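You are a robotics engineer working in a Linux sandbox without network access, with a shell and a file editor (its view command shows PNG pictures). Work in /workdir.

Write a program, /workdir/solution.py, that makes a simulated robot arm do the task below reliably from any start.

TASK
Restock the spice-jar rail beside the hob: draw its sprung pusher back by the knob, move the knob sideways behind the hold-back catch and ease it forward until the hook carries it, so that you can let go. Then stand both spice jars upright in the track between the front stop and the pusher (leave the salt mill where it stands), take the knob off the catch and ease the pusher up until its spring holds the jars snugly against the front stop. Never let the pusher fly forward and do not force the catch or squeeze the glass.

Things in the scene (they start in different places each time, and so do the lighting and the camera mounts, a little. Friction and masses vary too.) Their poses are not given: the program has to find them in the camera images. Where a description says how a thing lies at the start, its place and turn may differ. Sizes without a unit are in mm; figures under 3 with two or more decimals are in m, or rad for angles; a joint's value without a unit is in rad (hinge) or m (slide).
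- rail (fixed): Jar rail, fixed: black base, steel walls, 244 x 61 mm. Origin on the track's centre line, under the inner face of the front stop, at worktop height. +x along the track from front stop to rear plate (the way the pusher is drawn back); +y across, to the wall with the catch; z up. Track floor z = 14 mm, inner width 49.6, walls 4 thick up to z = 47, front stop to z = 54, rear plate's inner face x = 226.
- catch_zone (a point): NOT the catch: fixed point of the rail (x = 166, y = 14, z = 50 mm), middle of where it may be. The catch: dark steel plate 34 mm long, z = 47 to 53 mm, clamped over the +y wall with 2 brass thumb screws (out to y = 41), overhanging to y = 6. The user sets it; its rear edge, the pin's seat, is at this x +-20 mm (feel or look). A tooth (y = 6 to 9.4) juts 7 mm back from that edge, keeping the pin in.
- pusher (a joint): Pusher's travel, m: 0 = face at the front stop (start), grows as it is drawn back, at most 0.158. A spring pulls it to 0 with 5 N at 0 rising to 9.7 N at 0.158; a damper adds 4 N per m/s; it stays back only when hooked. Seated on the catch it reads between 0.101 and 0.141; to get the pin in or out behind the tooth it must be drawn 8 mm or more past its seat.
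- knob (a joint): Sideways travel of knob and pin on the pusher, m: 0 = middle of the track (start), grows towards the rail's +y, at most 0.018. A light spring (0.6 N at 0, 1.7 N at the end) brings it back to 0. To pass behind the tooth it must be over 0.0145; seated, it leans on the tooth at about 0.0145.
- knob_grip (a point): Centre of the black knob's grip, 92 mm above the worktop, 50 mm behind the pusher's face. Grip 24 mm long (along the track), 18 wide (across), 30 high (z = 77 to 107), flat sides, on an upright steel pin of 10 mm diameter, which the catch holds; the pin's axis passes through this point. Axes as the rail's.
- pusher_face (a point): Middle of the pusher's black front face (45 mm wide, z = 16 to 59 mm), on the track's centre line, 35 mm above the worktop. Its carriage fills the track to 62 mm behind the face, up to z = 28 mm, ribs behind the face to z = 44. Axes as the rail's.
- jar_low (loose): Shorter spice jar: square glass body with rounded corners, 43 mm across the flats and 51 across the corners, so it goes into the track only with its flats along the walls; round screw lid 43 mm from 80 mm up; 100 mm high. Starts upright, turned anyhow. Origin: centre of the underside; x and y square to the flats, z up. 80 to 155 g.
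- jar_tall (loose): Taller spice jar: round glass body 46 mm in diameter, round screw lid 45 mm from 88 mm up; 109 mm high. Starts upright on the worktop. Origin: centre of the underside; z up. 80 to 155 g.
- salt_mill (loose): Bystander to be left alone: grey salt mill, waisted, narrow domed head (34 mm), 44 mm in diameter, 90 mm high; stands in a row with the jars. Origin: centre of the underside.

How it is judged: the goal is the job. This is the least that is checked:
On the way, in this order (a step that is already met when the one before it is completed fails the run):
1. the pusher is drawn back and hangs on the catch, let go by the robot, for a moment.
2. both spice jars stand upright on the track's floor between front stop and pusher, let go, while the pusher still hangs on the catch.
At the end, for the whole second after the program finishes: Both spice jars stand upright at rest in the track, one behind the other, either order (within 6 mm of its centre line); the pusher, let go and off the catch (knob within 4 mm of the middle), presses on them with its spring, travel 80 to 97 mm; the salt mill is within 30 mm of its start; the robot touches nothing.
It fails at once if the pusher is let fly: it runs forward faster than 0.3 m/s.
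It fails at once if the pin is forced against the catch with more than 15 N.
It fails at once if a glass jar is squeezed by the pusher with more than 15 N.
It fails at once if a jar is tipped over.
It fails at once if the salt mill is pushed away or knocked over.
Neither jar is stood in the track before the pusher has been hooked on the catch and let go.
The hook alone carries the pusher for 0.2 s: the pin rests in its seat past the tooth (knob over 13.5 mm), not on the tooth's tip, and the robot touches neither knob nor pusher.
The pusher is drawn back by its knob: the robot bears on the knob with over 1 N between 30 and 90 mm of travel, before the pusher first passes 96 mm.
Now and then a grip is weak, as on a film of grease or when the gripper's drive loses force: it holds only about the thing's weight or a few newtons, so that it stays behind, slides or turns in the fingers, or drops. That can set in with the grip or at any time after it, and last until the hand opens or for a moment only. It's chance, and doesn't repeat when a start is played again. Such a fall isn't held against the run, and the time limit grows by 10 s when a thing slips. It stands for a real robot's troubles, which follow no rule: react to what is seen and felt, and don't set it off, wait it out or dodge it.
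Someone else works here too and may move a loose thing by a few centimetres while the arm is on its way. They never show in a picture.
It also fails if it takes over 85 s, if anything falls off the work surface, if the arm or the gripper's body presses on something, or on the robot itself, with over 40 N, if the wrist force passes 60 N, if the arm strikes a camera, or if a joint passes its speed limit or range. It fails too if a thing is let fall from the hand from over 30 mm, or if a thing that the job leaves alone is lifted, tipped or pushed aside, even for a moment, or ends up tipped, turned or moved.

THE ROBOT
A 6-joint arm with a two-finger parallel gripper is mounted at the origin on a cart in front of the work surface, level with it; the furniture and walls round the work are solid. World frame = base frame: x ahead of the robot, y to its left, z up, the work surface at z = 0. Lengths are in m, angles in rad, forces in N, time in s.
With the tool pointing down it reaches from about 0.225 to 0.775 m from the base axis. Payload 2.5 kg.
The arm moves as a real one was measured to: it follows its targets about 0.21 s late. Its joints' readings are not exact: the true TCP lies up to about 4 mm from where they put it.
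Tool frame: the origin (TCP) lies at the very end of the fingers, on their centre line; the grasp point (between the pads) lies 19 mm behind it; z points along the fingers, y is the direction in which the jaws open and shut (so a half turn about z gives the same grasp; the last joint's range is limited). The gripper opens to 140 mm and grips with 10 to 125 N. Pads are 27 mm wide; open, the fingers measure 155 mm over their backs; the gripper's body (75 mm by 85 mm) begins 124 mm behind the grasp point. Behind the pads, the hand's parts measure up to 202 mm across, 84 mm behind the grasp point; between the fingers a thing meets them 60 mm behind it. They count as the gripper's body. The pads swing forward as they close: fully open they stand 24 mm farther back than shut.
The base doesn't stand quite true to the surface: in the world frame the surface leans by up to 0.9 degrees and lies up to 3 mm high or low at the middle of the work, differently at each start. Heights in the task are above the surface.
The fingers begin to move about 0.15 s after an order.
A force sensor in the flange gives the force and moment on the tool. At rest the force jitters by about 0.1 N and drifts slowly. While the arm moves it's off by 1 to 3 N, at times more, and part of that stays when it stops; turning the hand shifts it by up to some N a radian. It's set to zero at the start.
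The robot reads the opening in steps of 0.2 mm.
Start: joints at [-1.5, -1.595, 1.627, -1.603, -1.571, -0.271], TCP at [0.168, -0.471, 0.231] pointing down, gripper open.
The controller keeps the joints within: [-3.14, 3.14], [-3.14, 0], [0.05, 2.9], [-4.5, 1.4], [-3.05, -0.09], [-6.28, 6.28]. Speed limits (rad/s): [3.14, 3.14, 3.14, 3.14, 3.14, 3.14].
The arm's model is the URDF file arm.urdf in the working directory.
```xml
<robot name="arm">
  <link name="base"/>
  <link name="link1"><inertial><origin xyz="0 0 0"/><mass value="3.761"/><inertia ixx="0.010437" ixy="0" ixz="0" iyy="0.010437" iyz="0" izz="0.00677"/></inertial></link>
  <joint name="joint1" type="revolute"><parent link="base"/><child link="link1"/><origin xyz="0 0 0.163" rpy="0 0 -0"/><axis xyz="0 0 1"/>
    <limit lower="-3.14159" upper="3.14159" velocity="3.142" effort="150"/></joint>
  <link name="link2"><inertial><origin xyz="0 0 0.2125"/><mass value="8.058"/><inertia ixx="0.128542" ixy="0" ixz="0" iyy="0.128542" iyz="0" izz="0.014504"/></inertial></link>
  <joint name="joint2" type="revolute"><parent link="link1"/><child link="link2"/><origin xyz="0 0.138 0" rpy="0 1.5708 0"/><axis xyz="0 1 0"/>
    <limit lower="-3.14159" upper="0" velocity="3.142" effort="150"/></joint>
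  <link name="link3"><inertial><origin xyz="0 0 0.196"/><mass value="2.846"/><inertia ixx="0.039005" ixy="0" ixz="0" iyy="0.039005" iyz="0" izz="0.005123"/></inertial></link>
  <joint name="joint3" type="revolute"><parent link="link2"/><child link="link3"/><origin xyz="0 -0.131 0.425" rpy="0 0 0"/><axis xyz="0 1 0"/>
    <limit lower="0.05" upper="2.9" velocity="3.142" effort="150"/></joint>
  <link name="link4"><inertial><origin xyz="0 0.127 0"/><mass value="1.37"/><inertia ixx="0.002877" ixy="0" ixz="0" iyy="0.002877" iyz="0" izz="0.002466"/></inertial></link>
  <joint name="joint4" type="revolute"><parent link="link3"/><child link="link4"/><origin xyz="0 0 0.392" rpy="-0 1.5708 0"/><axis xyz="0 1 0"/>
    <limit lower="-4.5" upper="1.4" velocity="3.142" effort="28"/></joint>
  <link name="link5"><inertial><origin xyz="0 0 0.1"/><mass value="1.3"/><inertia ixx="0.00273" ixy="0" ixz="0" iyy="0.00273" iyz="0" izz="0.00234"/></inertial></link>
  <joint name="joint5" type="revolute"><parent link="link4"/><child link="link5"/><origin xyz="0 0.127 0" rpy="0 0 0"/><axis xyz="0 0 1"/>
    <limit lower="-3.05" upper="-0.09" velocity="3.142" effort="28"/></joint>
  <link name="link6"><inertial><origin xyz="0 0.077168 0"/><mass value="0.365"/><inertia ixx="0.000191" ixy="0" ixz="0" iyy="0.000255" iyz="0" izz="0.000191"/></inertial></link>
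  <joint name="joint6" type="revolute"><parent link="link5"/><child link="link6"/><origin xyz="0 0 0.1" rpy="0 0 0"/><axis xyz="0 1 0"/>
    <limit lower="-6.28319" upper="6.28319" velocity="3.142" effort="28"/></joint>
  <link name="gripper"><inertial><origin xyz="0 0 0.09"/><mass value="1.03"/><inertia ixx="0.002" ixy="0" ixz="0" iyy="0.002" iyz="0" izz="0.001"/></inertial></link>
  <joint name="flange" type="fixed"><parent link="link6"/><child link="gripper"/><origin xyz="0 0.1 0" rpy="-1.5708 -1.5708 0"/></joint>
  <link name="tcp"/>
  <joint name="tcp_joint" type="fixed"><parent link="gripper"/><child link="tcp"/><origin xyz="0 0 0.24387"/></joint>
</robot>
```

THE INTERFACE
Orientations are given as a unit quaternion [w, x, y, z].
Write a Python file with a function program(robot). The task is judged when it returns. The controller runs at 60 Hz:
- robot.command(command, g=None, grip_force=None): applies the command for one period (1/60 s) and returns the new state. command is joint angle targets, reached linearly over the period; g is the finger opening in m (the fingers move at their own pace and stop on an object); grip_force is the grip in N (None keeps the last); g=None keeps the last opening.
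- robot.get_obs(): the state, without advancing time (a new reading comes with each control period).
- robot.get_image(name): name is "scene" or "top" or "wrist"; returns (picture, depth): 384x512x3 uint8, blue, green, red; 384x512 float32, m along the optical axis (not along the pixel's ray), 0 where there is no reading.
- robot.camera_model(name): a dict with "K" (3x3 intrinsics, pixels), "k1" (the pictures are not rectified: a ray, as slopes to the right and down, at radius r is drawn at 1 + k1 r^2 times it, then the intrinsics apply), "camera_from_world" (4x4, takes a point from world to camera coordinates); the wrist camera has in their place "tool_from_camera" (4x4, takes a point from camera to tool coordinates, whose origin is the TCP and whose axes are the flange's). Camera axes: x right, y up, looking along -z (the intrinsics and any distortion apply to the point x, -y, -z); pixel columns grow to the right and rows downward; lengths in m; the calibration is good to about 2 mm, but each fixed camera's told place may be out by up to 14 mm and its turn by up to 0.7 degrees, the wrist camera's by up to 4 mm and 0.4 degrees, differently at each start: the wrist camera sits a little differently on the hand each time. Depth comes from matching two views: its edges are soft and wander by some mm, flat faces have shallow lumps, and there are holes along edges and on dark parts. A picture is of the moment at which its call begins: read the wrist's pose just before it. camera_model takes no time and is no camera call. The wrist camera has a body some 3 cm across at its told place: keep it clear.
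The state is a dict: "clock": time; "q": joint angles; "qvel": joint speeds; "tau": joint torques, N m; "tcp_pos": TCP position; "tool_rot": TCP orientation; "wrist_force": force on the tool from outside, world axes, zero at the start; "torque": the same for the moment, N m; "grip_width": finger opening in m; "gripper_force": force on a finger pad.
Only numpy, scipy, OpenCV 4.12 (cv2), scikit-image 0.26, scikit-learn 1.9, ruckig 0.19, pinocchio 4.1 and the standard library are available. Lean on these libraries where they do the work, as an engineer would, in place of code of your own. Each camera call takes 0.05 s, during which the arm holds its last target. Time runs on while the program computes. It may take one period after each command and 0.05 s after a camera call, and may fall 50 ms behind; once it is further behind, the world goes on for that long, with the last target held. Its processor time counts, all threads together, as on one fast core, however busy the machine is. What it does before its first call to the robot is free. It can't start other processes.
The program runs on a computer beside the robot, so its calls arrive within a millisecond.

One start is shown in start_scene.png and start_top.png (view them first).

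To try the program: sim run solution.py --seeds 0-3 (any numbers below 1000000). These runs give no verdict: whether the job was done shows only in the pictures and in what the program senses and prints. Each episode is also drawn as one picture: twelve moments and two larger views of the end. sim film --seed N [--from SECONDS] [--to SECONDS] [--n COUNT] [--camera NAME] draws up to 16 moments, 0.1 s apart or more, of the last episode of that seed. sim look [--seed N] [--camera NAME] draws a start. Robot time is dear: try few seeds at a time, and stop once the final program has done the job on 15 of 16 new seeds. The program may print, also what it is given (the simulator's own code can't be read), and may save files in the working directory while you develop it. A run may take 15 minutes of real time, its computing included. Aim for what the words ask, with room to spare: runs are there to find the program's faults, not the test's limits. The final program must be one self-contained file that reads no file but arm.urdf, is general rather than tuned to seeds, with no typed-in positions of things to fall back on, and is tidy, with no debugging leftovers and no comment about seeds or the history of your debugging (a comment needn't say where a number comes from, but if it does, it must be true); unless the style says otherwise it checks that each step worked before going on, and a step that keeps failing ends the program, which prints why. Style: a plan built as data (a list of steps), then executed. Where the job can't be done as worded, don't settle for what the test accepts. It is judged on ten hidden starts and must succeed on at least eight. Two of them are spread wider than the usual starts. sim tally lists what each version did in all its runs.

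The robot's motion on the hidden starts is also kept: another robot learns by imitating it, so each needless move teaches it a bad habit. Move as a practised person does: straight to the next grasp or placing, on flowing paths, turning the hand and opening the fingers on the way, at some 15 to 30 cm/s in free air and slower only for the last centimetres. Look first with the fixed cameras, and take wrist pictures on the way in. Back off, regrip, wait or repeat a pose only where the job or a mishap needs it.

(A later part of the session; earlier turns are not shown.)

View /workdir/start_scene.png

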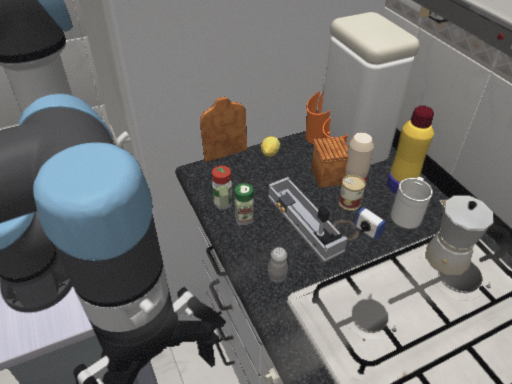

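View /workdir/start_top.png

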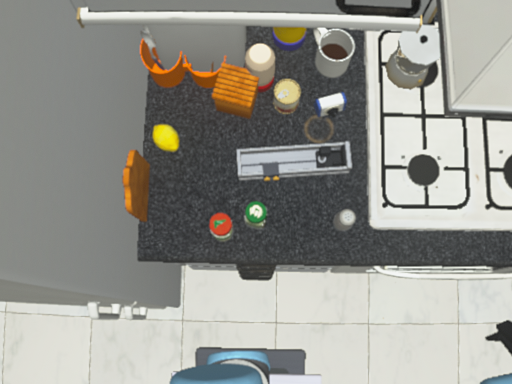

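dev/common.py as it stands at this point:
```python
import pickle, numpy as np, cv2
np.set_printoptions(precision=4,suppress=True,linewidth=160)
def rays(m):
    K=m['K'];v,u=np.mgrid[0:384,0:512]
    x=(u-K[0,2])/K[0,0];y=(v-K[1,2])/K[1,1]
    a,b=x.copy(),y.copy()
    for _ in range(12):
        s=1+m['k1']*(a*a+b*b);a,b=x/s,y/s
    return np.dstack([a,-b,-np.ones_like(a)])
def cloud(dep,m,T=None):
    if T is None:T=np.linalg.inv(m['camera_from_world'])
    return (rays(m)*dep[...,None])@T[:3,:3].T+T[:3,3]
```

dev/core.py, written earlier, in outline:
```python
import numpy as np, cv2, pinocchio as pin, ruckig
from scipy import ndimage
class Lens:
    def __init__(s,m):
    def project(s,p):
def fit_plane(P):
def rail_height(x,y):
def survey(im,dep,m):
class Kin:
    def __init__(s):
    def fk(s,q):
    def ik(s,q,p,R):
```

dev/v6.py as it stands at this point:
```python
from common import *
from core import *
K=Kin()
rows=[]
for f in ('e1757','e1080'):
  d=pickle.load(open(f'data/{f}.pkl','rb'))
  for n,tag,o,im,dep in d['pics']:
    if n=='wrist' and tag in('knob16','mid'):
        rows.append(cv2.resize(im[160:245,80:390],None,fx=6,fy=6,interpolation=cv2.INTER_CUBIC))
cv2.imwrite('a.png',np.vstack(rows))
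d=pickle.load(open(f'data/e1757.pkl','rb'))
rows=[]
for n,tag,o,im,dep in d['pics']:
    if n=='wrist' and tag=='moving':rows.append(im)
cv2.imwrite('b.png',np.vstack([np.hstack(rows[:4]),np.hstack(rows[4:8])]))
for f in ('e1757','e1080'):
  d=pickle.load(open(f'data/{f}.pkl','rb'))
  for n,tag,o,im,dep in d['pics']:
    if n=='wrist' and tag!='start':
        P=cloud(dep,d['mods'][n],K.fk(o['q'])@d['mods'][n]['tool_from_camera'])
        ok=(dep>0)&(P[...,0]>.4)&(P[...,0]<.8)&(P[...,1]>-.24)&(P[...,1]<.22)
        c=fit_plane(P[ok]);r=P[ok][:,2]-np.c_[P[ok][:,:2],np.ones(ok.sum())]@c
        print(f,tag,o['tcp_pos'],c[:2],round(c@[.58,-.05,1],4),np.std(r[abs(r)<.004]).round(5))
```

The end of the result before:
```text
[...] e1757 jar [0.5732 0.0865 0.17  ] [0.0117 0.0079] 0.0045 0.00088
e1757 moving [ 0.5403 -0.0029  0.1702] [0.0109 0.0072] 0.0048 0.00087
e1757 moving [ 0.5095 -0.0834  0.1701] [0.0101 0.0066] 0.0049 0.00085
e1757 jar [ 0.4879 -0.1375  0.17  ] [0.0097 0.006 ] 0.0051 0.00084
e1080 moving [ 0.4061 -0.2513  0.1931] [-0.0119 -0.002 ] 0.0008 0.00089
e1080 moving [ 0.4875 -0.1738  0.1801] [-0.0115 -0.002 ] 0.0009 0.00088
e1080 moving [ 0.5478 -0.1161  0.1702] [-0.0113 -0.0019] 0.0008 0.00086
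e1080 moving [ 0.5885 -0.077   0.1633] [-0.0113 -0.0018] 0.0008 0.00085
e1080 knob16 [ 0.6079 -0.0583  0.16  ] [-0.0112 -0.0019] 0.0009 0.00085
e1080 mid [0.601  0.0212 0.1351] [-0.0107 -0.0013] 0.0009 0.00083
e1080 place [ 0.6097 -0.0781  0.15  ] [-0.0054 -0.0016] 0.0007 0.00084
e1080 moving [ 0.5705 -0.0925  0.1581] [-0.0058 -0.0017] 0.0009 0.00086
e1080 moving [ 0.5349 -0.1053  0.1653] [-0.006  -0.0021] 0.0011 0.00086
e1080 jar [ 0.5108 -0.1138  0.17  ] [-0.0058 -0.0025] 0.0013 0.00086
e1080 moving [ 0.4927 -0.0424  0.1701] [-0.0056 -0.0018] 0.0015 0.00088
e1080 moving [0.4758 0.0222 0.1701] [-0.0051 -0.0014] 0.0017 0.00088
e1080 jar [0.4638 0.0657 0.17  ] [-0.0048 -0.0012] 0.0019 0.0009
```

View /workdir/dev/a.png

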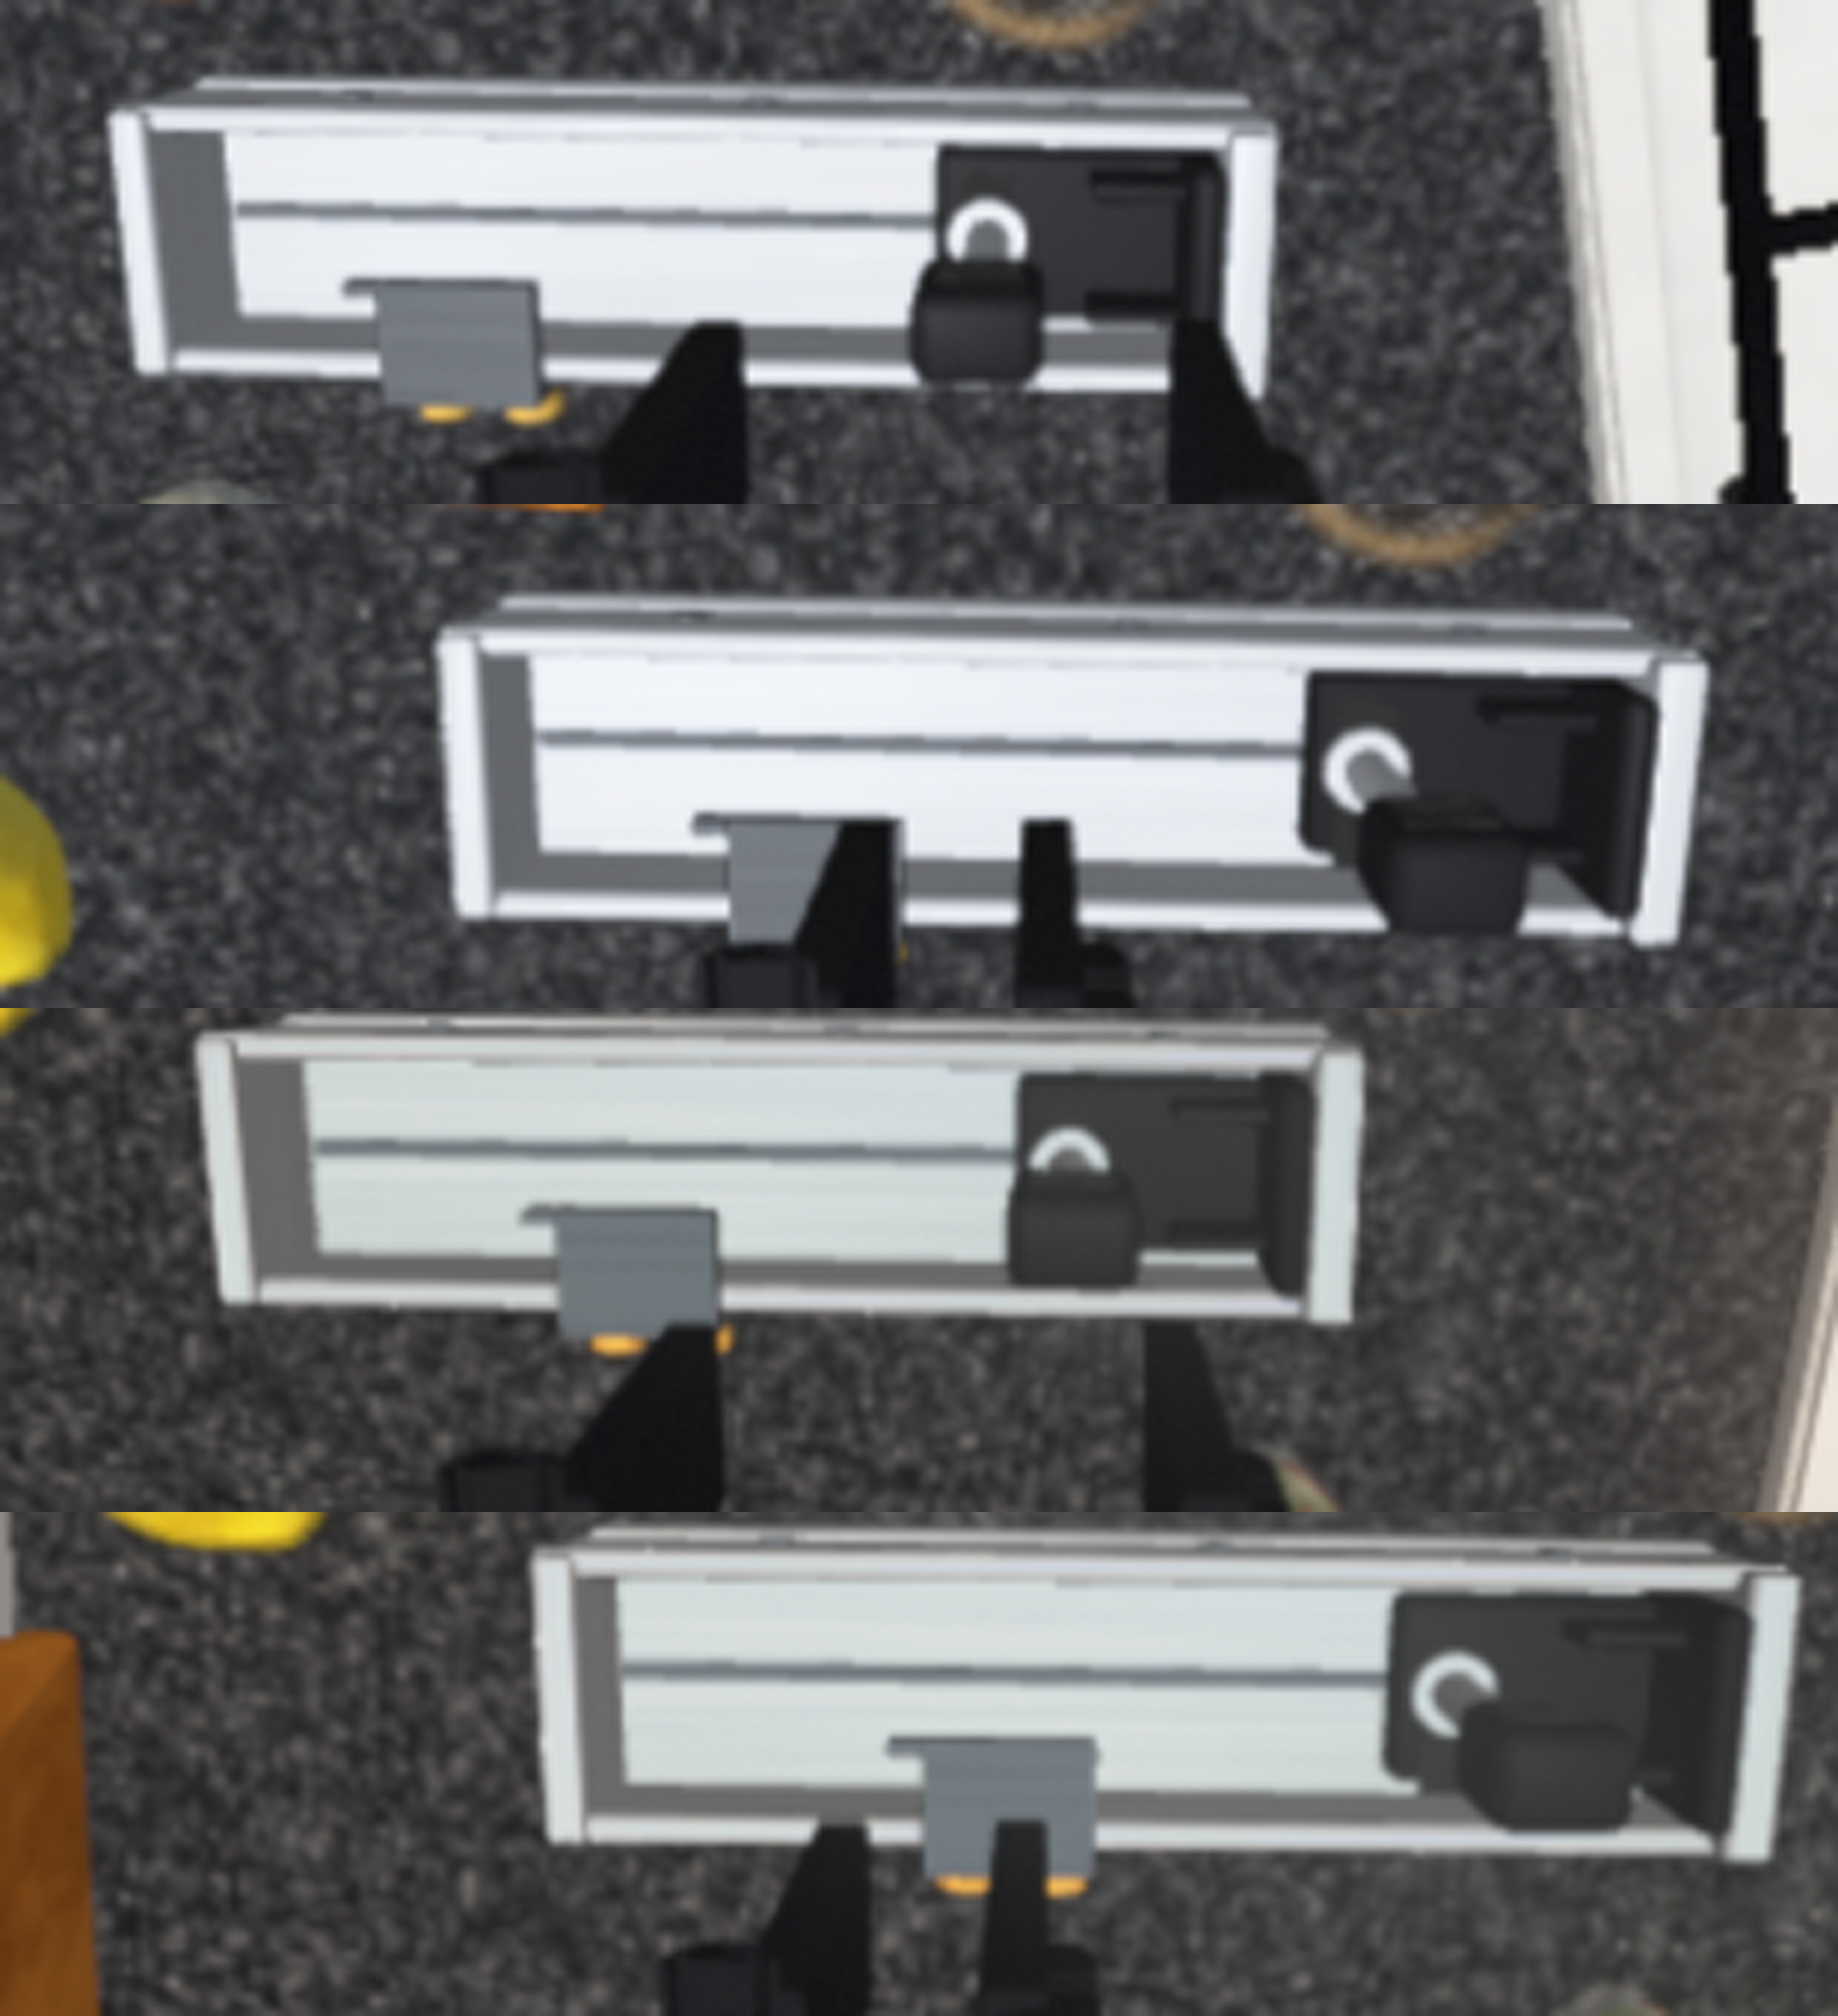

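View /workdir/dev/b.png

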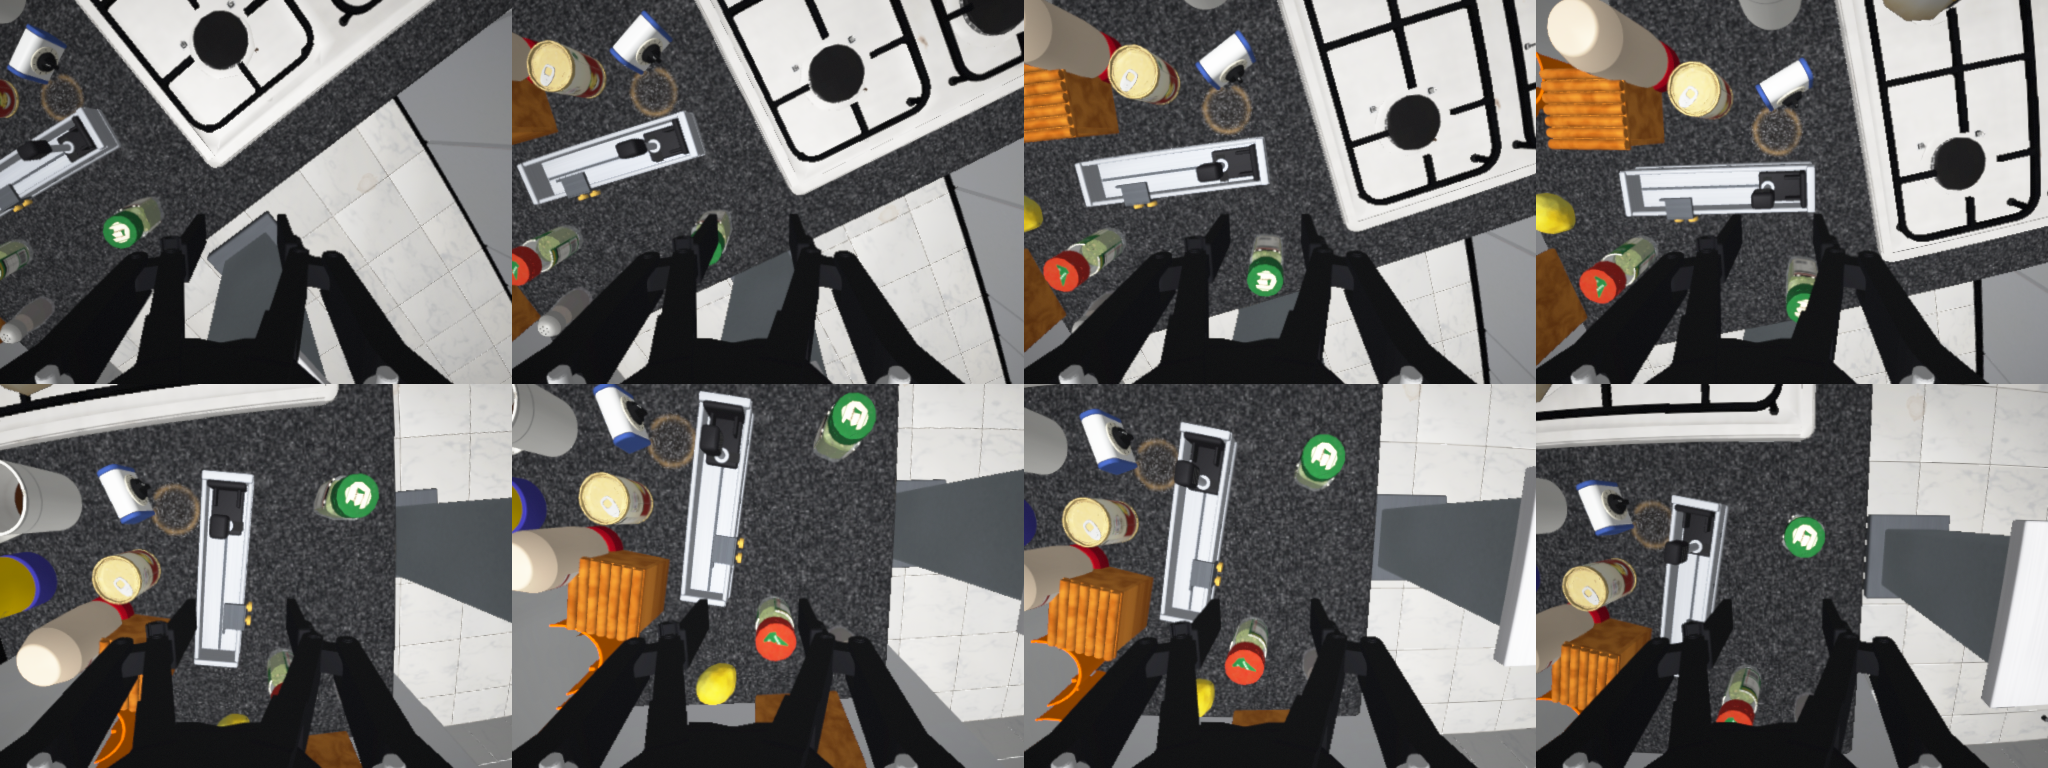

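```bash
cd /workdir/dev; cat > v7.py <<'E'
from common import *
from core import *
from scipy.optimize import least_squares
K=Kin()
def frame(c,x,y,a):
    n=np.array([-c[0],-c[1],1]);n/=np.linalg.norm(n);ex=np.array([np.cos(a),np.sin(a),0]);ex[2]=c[:2]@ex[:2];ex/=np.linalg.norm(ex)
    T=np.eye(4);T[:3,0]=ex;T[:3,1]=np.cross(n,ex);T[:3,2]=n;T[:3,3]=[x,y,c@[x,y,1]];return T
def ap(T,p):return p@T[:3,:3].T+T[:3,3]
def samp(g,uv):return ndimage.map_coordinates(g,[uv[...,1],uv[...,0]],order=1)
def edges():
    E=[]
    for x in np.arange(.012,.22,.008):
        E+=[(x,.0288,.047,0,1,0),(x,-.0288,.047,0,-1,1)]
    for y in np.arange(-.02,.021,.005):
        E+=[(-.008,y,.054,-1,0,2),(.232,y,.047,1,0,3)]
    return np.array(E)
E=edges()
def fit(g,L,Tc,c,p):
    Ti=np.linalg.inv(Tc)
    for rng in (.012,.006,.003,.002):
        s=np.linspace(-rng,rng,int(rng/.00025)*2+1);n=np.c_[E[:,3:5],0*E[:,0]]
        pts=E[:,None,:3]+s[None,:,None]*n[:,None]
        v=samp(g,L.project(ap(Ti@frame(c,*p),pts)))
        gr=-ndimage.gaussian_filter1d(v,2.5,axis=1,order=1);i=gr.argmax(1);off=s[i]
        A=np.c_[n[:,0],n[:,1],n[:,1]*E[:,0]-n[:,0]*E[:,1]]
        r=least_squares(lambda d:A@d-off,np.zeros(3),loss='cauchy',f_scale=rng/6,x_scale=[1,1,10])
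        d=r.x;q=ap(frame(c,*p),np.r_[d[:2],0]);p=np.array([q[0],q[1],p[2]+d[2]])
    return p,[np.median(-r.fun[E[:,5]==k])*1e3 for k in range(4)]
if __name__=='__main__':
  rows=[]
  for f in ('e1757','e1080'):
    d=pickle.load(open(f'data/{f}.pkl','rb'));L=Lens(d['mods']['wrist']);b=d['survey'][1];p=np.r_[b[1],b[2]]
    for j,(n,tag,o,im,dep) in enumerate(d['pics']):
        if n=='wrist' and j>2:
            Tc=K.fk(o['q'])@d['mods'][n]['tool_from_camera']
            P=cloud(dep,d['mods'][n],Tc)
            ok=(dep>0)&(P[...,0]>.4)&(P[...,0]<.8)&(P[...,1]>-.24)&(P[...,1]<.22)
            c=fit_plane(P[ok]);g=im.mean(2)
            p,res=fit(g,L,Tc,c,p);p,res=fit(g,L,Tc,c,p)
            print(f,tag,o['tcp_pos'],p[:2]*1e3,np.degrees(p[2]).round(2),np.array(res))
            if tag in('knob16','mid') and f=='e1757':
                T=frame(c,*p);Q=ap(np.linalg.inv(T),P)
                for nm,(x0,x1,y0,y1) in dict(floor=(.08,.11,-.015,.0),front=(-.006,-.002,-.02,.02),rear=(.228,.231,-.02,.02),knob=(.043,.057,-.005,.005),carr=(.015,.03,-.01,.01)).items():
                    k=(Q[...,0]>x0)&(Q[...,0]<x1)&(Q[...,1]>y0)&(Q[...,1]<y1)&(dep>0)&(Q[...,2]<.12);print('   ',nm,np.percentile(Q[k][:,2],[50,80]) if k.any() else 0)
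                for z in (.014,.047,.054):
                    X,Y=np.meshgrid(np.arange(-.02,.25,.00015),np.arange(-.04,.045,.00015)[::2]);uv=L.project(ap(np.linalg.inv(Tc)@T,np.dstack([X,Y,X*0+z]))).astype(np.float32)
                    r=cv2.remap(im,uv[...,0],uv[...,1],cv2.INTER_CUBIC)
                    for x in (0,.05,.062,.226):cv2.line(r,(int((x+.02)/.00015),0),(int((x+.02)/.00015),400),(0,0,255))
                    for y in (0,.0248,-.0248,.006):cv2.line(r,(0,int((y+.04)/.0003)),(2000,int((y+.04)/.0003)),(0,255,0))
                    rows.append(r)
  cv2.imwrite('a.png',np.vstack(rows))
E
python3 v7.py
```

View /workdir/dev/a.png

```text
e1757 moving [ 0.5035 -0.2231  0.1801] [ 611.2102 -175.604 ] 78.68 [ 0.8625  0.214  -0.017   2.028 ]
e1757 moving [ 0.5672 -0.1749  0.1701] [ 611.9731 -175.6316] 78.91 [0.2127 1.1531 0.0032 1.5014]
e1757 moving [ 0.61   -0.1422  0.1633] [ 611.9938 -175.752 ] 78.81 [0.4448 0.3056 0.0306 1.4694]
e1757 knob16 [ 0.6305 -0.1266  0.16  ] [ 612.5977 -175.6024] 78.86 [0.5208 0.1791 0.0436 1.2257]
    floor [0.014  0.0147]
    front [0.0538 0.0546]
    rear [0.0492 0.0504]
    knob [0.1062 0.1072]
    carr [0.0278 0.0285]
e1757 mid [ 0.6444 -0.048   0.1351] [ 613.1317 -175.0494] 78.89 [0.5279 0.2012 0.024  1.2284]
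    floor [0.014  0.0147]
    front [0.054  0.0546]
    rear [0.0497 0.0504]
    knob [0.1063 0.1074]
    carr [0.0277 0.0287]
e1757 place [ 0.6271 -0.1461  0.15  ] [ 613.8869 -174.3714] 78.64 [ 0.1869 -0.03    0.0363  0.9582]
e1757 moving [ 0.6066 -0.0536  0.158 ] [ 614.3448 -173.6948] 79.04 [1.301  0.1876 0.1061 1.2575]
e1757 moving [0.5871 0.0301 0.1652] [ 614.1855 -172.9779] 78.76 [0.3032 0.2345 0.0538 1.1726]
e1757 jar [0.5732 0.0865 0.17  ] [ 622.381  -131.2333] 78.77 [ 0.357   0.4538 -1.7014 -1.0344]
e1757 moving [ 0.5403 -0.0029  0.1702] [ 621.5517 -133.174 ] 78.69 [0.2108 0.2923 0.2029 0.0433]
e1757 moving [ 0.5095 -0.0834  0.1701] [ 620.6212 -138.2138] 79.02 [0.4336 0.2895 0.3724 0.1697]
e1757 jar [ 0.4879 -0.1375  0.17  ] [ 620.4885 -140.2931] 80.55 [0.2373 0.1732 0.2134 0.0506]
e1080 moving [ 0.4875 -0.1738  0.1801] [ 621.2176 -123.019 ] 94.3 [0.2548 0.2427 1.4946 0.2528]
e1080 moving [ 0.5478 -0.1161  0.1702] [ 621.6702 -123.2334] 94.31 [0.5078 0.2352 1.1971 0.0595]
e1080 moving [ 0.5885 -0.077   0.1633] [ 621.4427 -123.622 ] 94.3 [0.0705 0.3805 1.2389 0.0383]
e1080 knob16 [ 0.6079 -0.0583  0.16  ] [ 621.9548 -127.2468] 94.32 [0.2398 0.2479 0.2259 1.2763]
e1080 mid [0.601  0.0212 0.1351] [ 620.8274 -126.0472] 92.58 [0.4802 0.2275 0.4797 1.0238]
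e1080 place [ 0.6097 -0.0781  0.15  ] [ 625.4019 -128.8033] 94.09 [0.5621 0.2146 0.0971 1.1508]
e1080 moving [ 0.5705 -0.0925  0.1581] [ 625.2304 -129.0164] 94.24 [0.2313 0.2794 0.3443 1.1551]
e1080 moving [ 0.5349 -0.1053  0.1653] [ 624.8576 -129.1636] 94.3 [0.2087 0.4162 0.1318 1.3682]
e1080 jar [ 0.5108 -0.1138  0.17  ] [ 625.1108 -129.5552] 94.51 [ 0.038   0.086  -0.0104  0.2605]
e1080 moving [ 0.4927 -0.0424  0.1701] [ 624.7863 -128.8709] 94.01 [0.2013 0.3296 0.254  1.2306]
e1080 moving [0.4758 0.0222 0.1701] [ 625.2644 -128.3075] 94.22 [ 0.3137  0.2259 -0.0056  1.0056]
e1080 jar [0.4638 0.0657 0.17  ] [ 624.9451 -124.9241] 94.13 [0.2152 0.3991 1.2089 0.0666]
```

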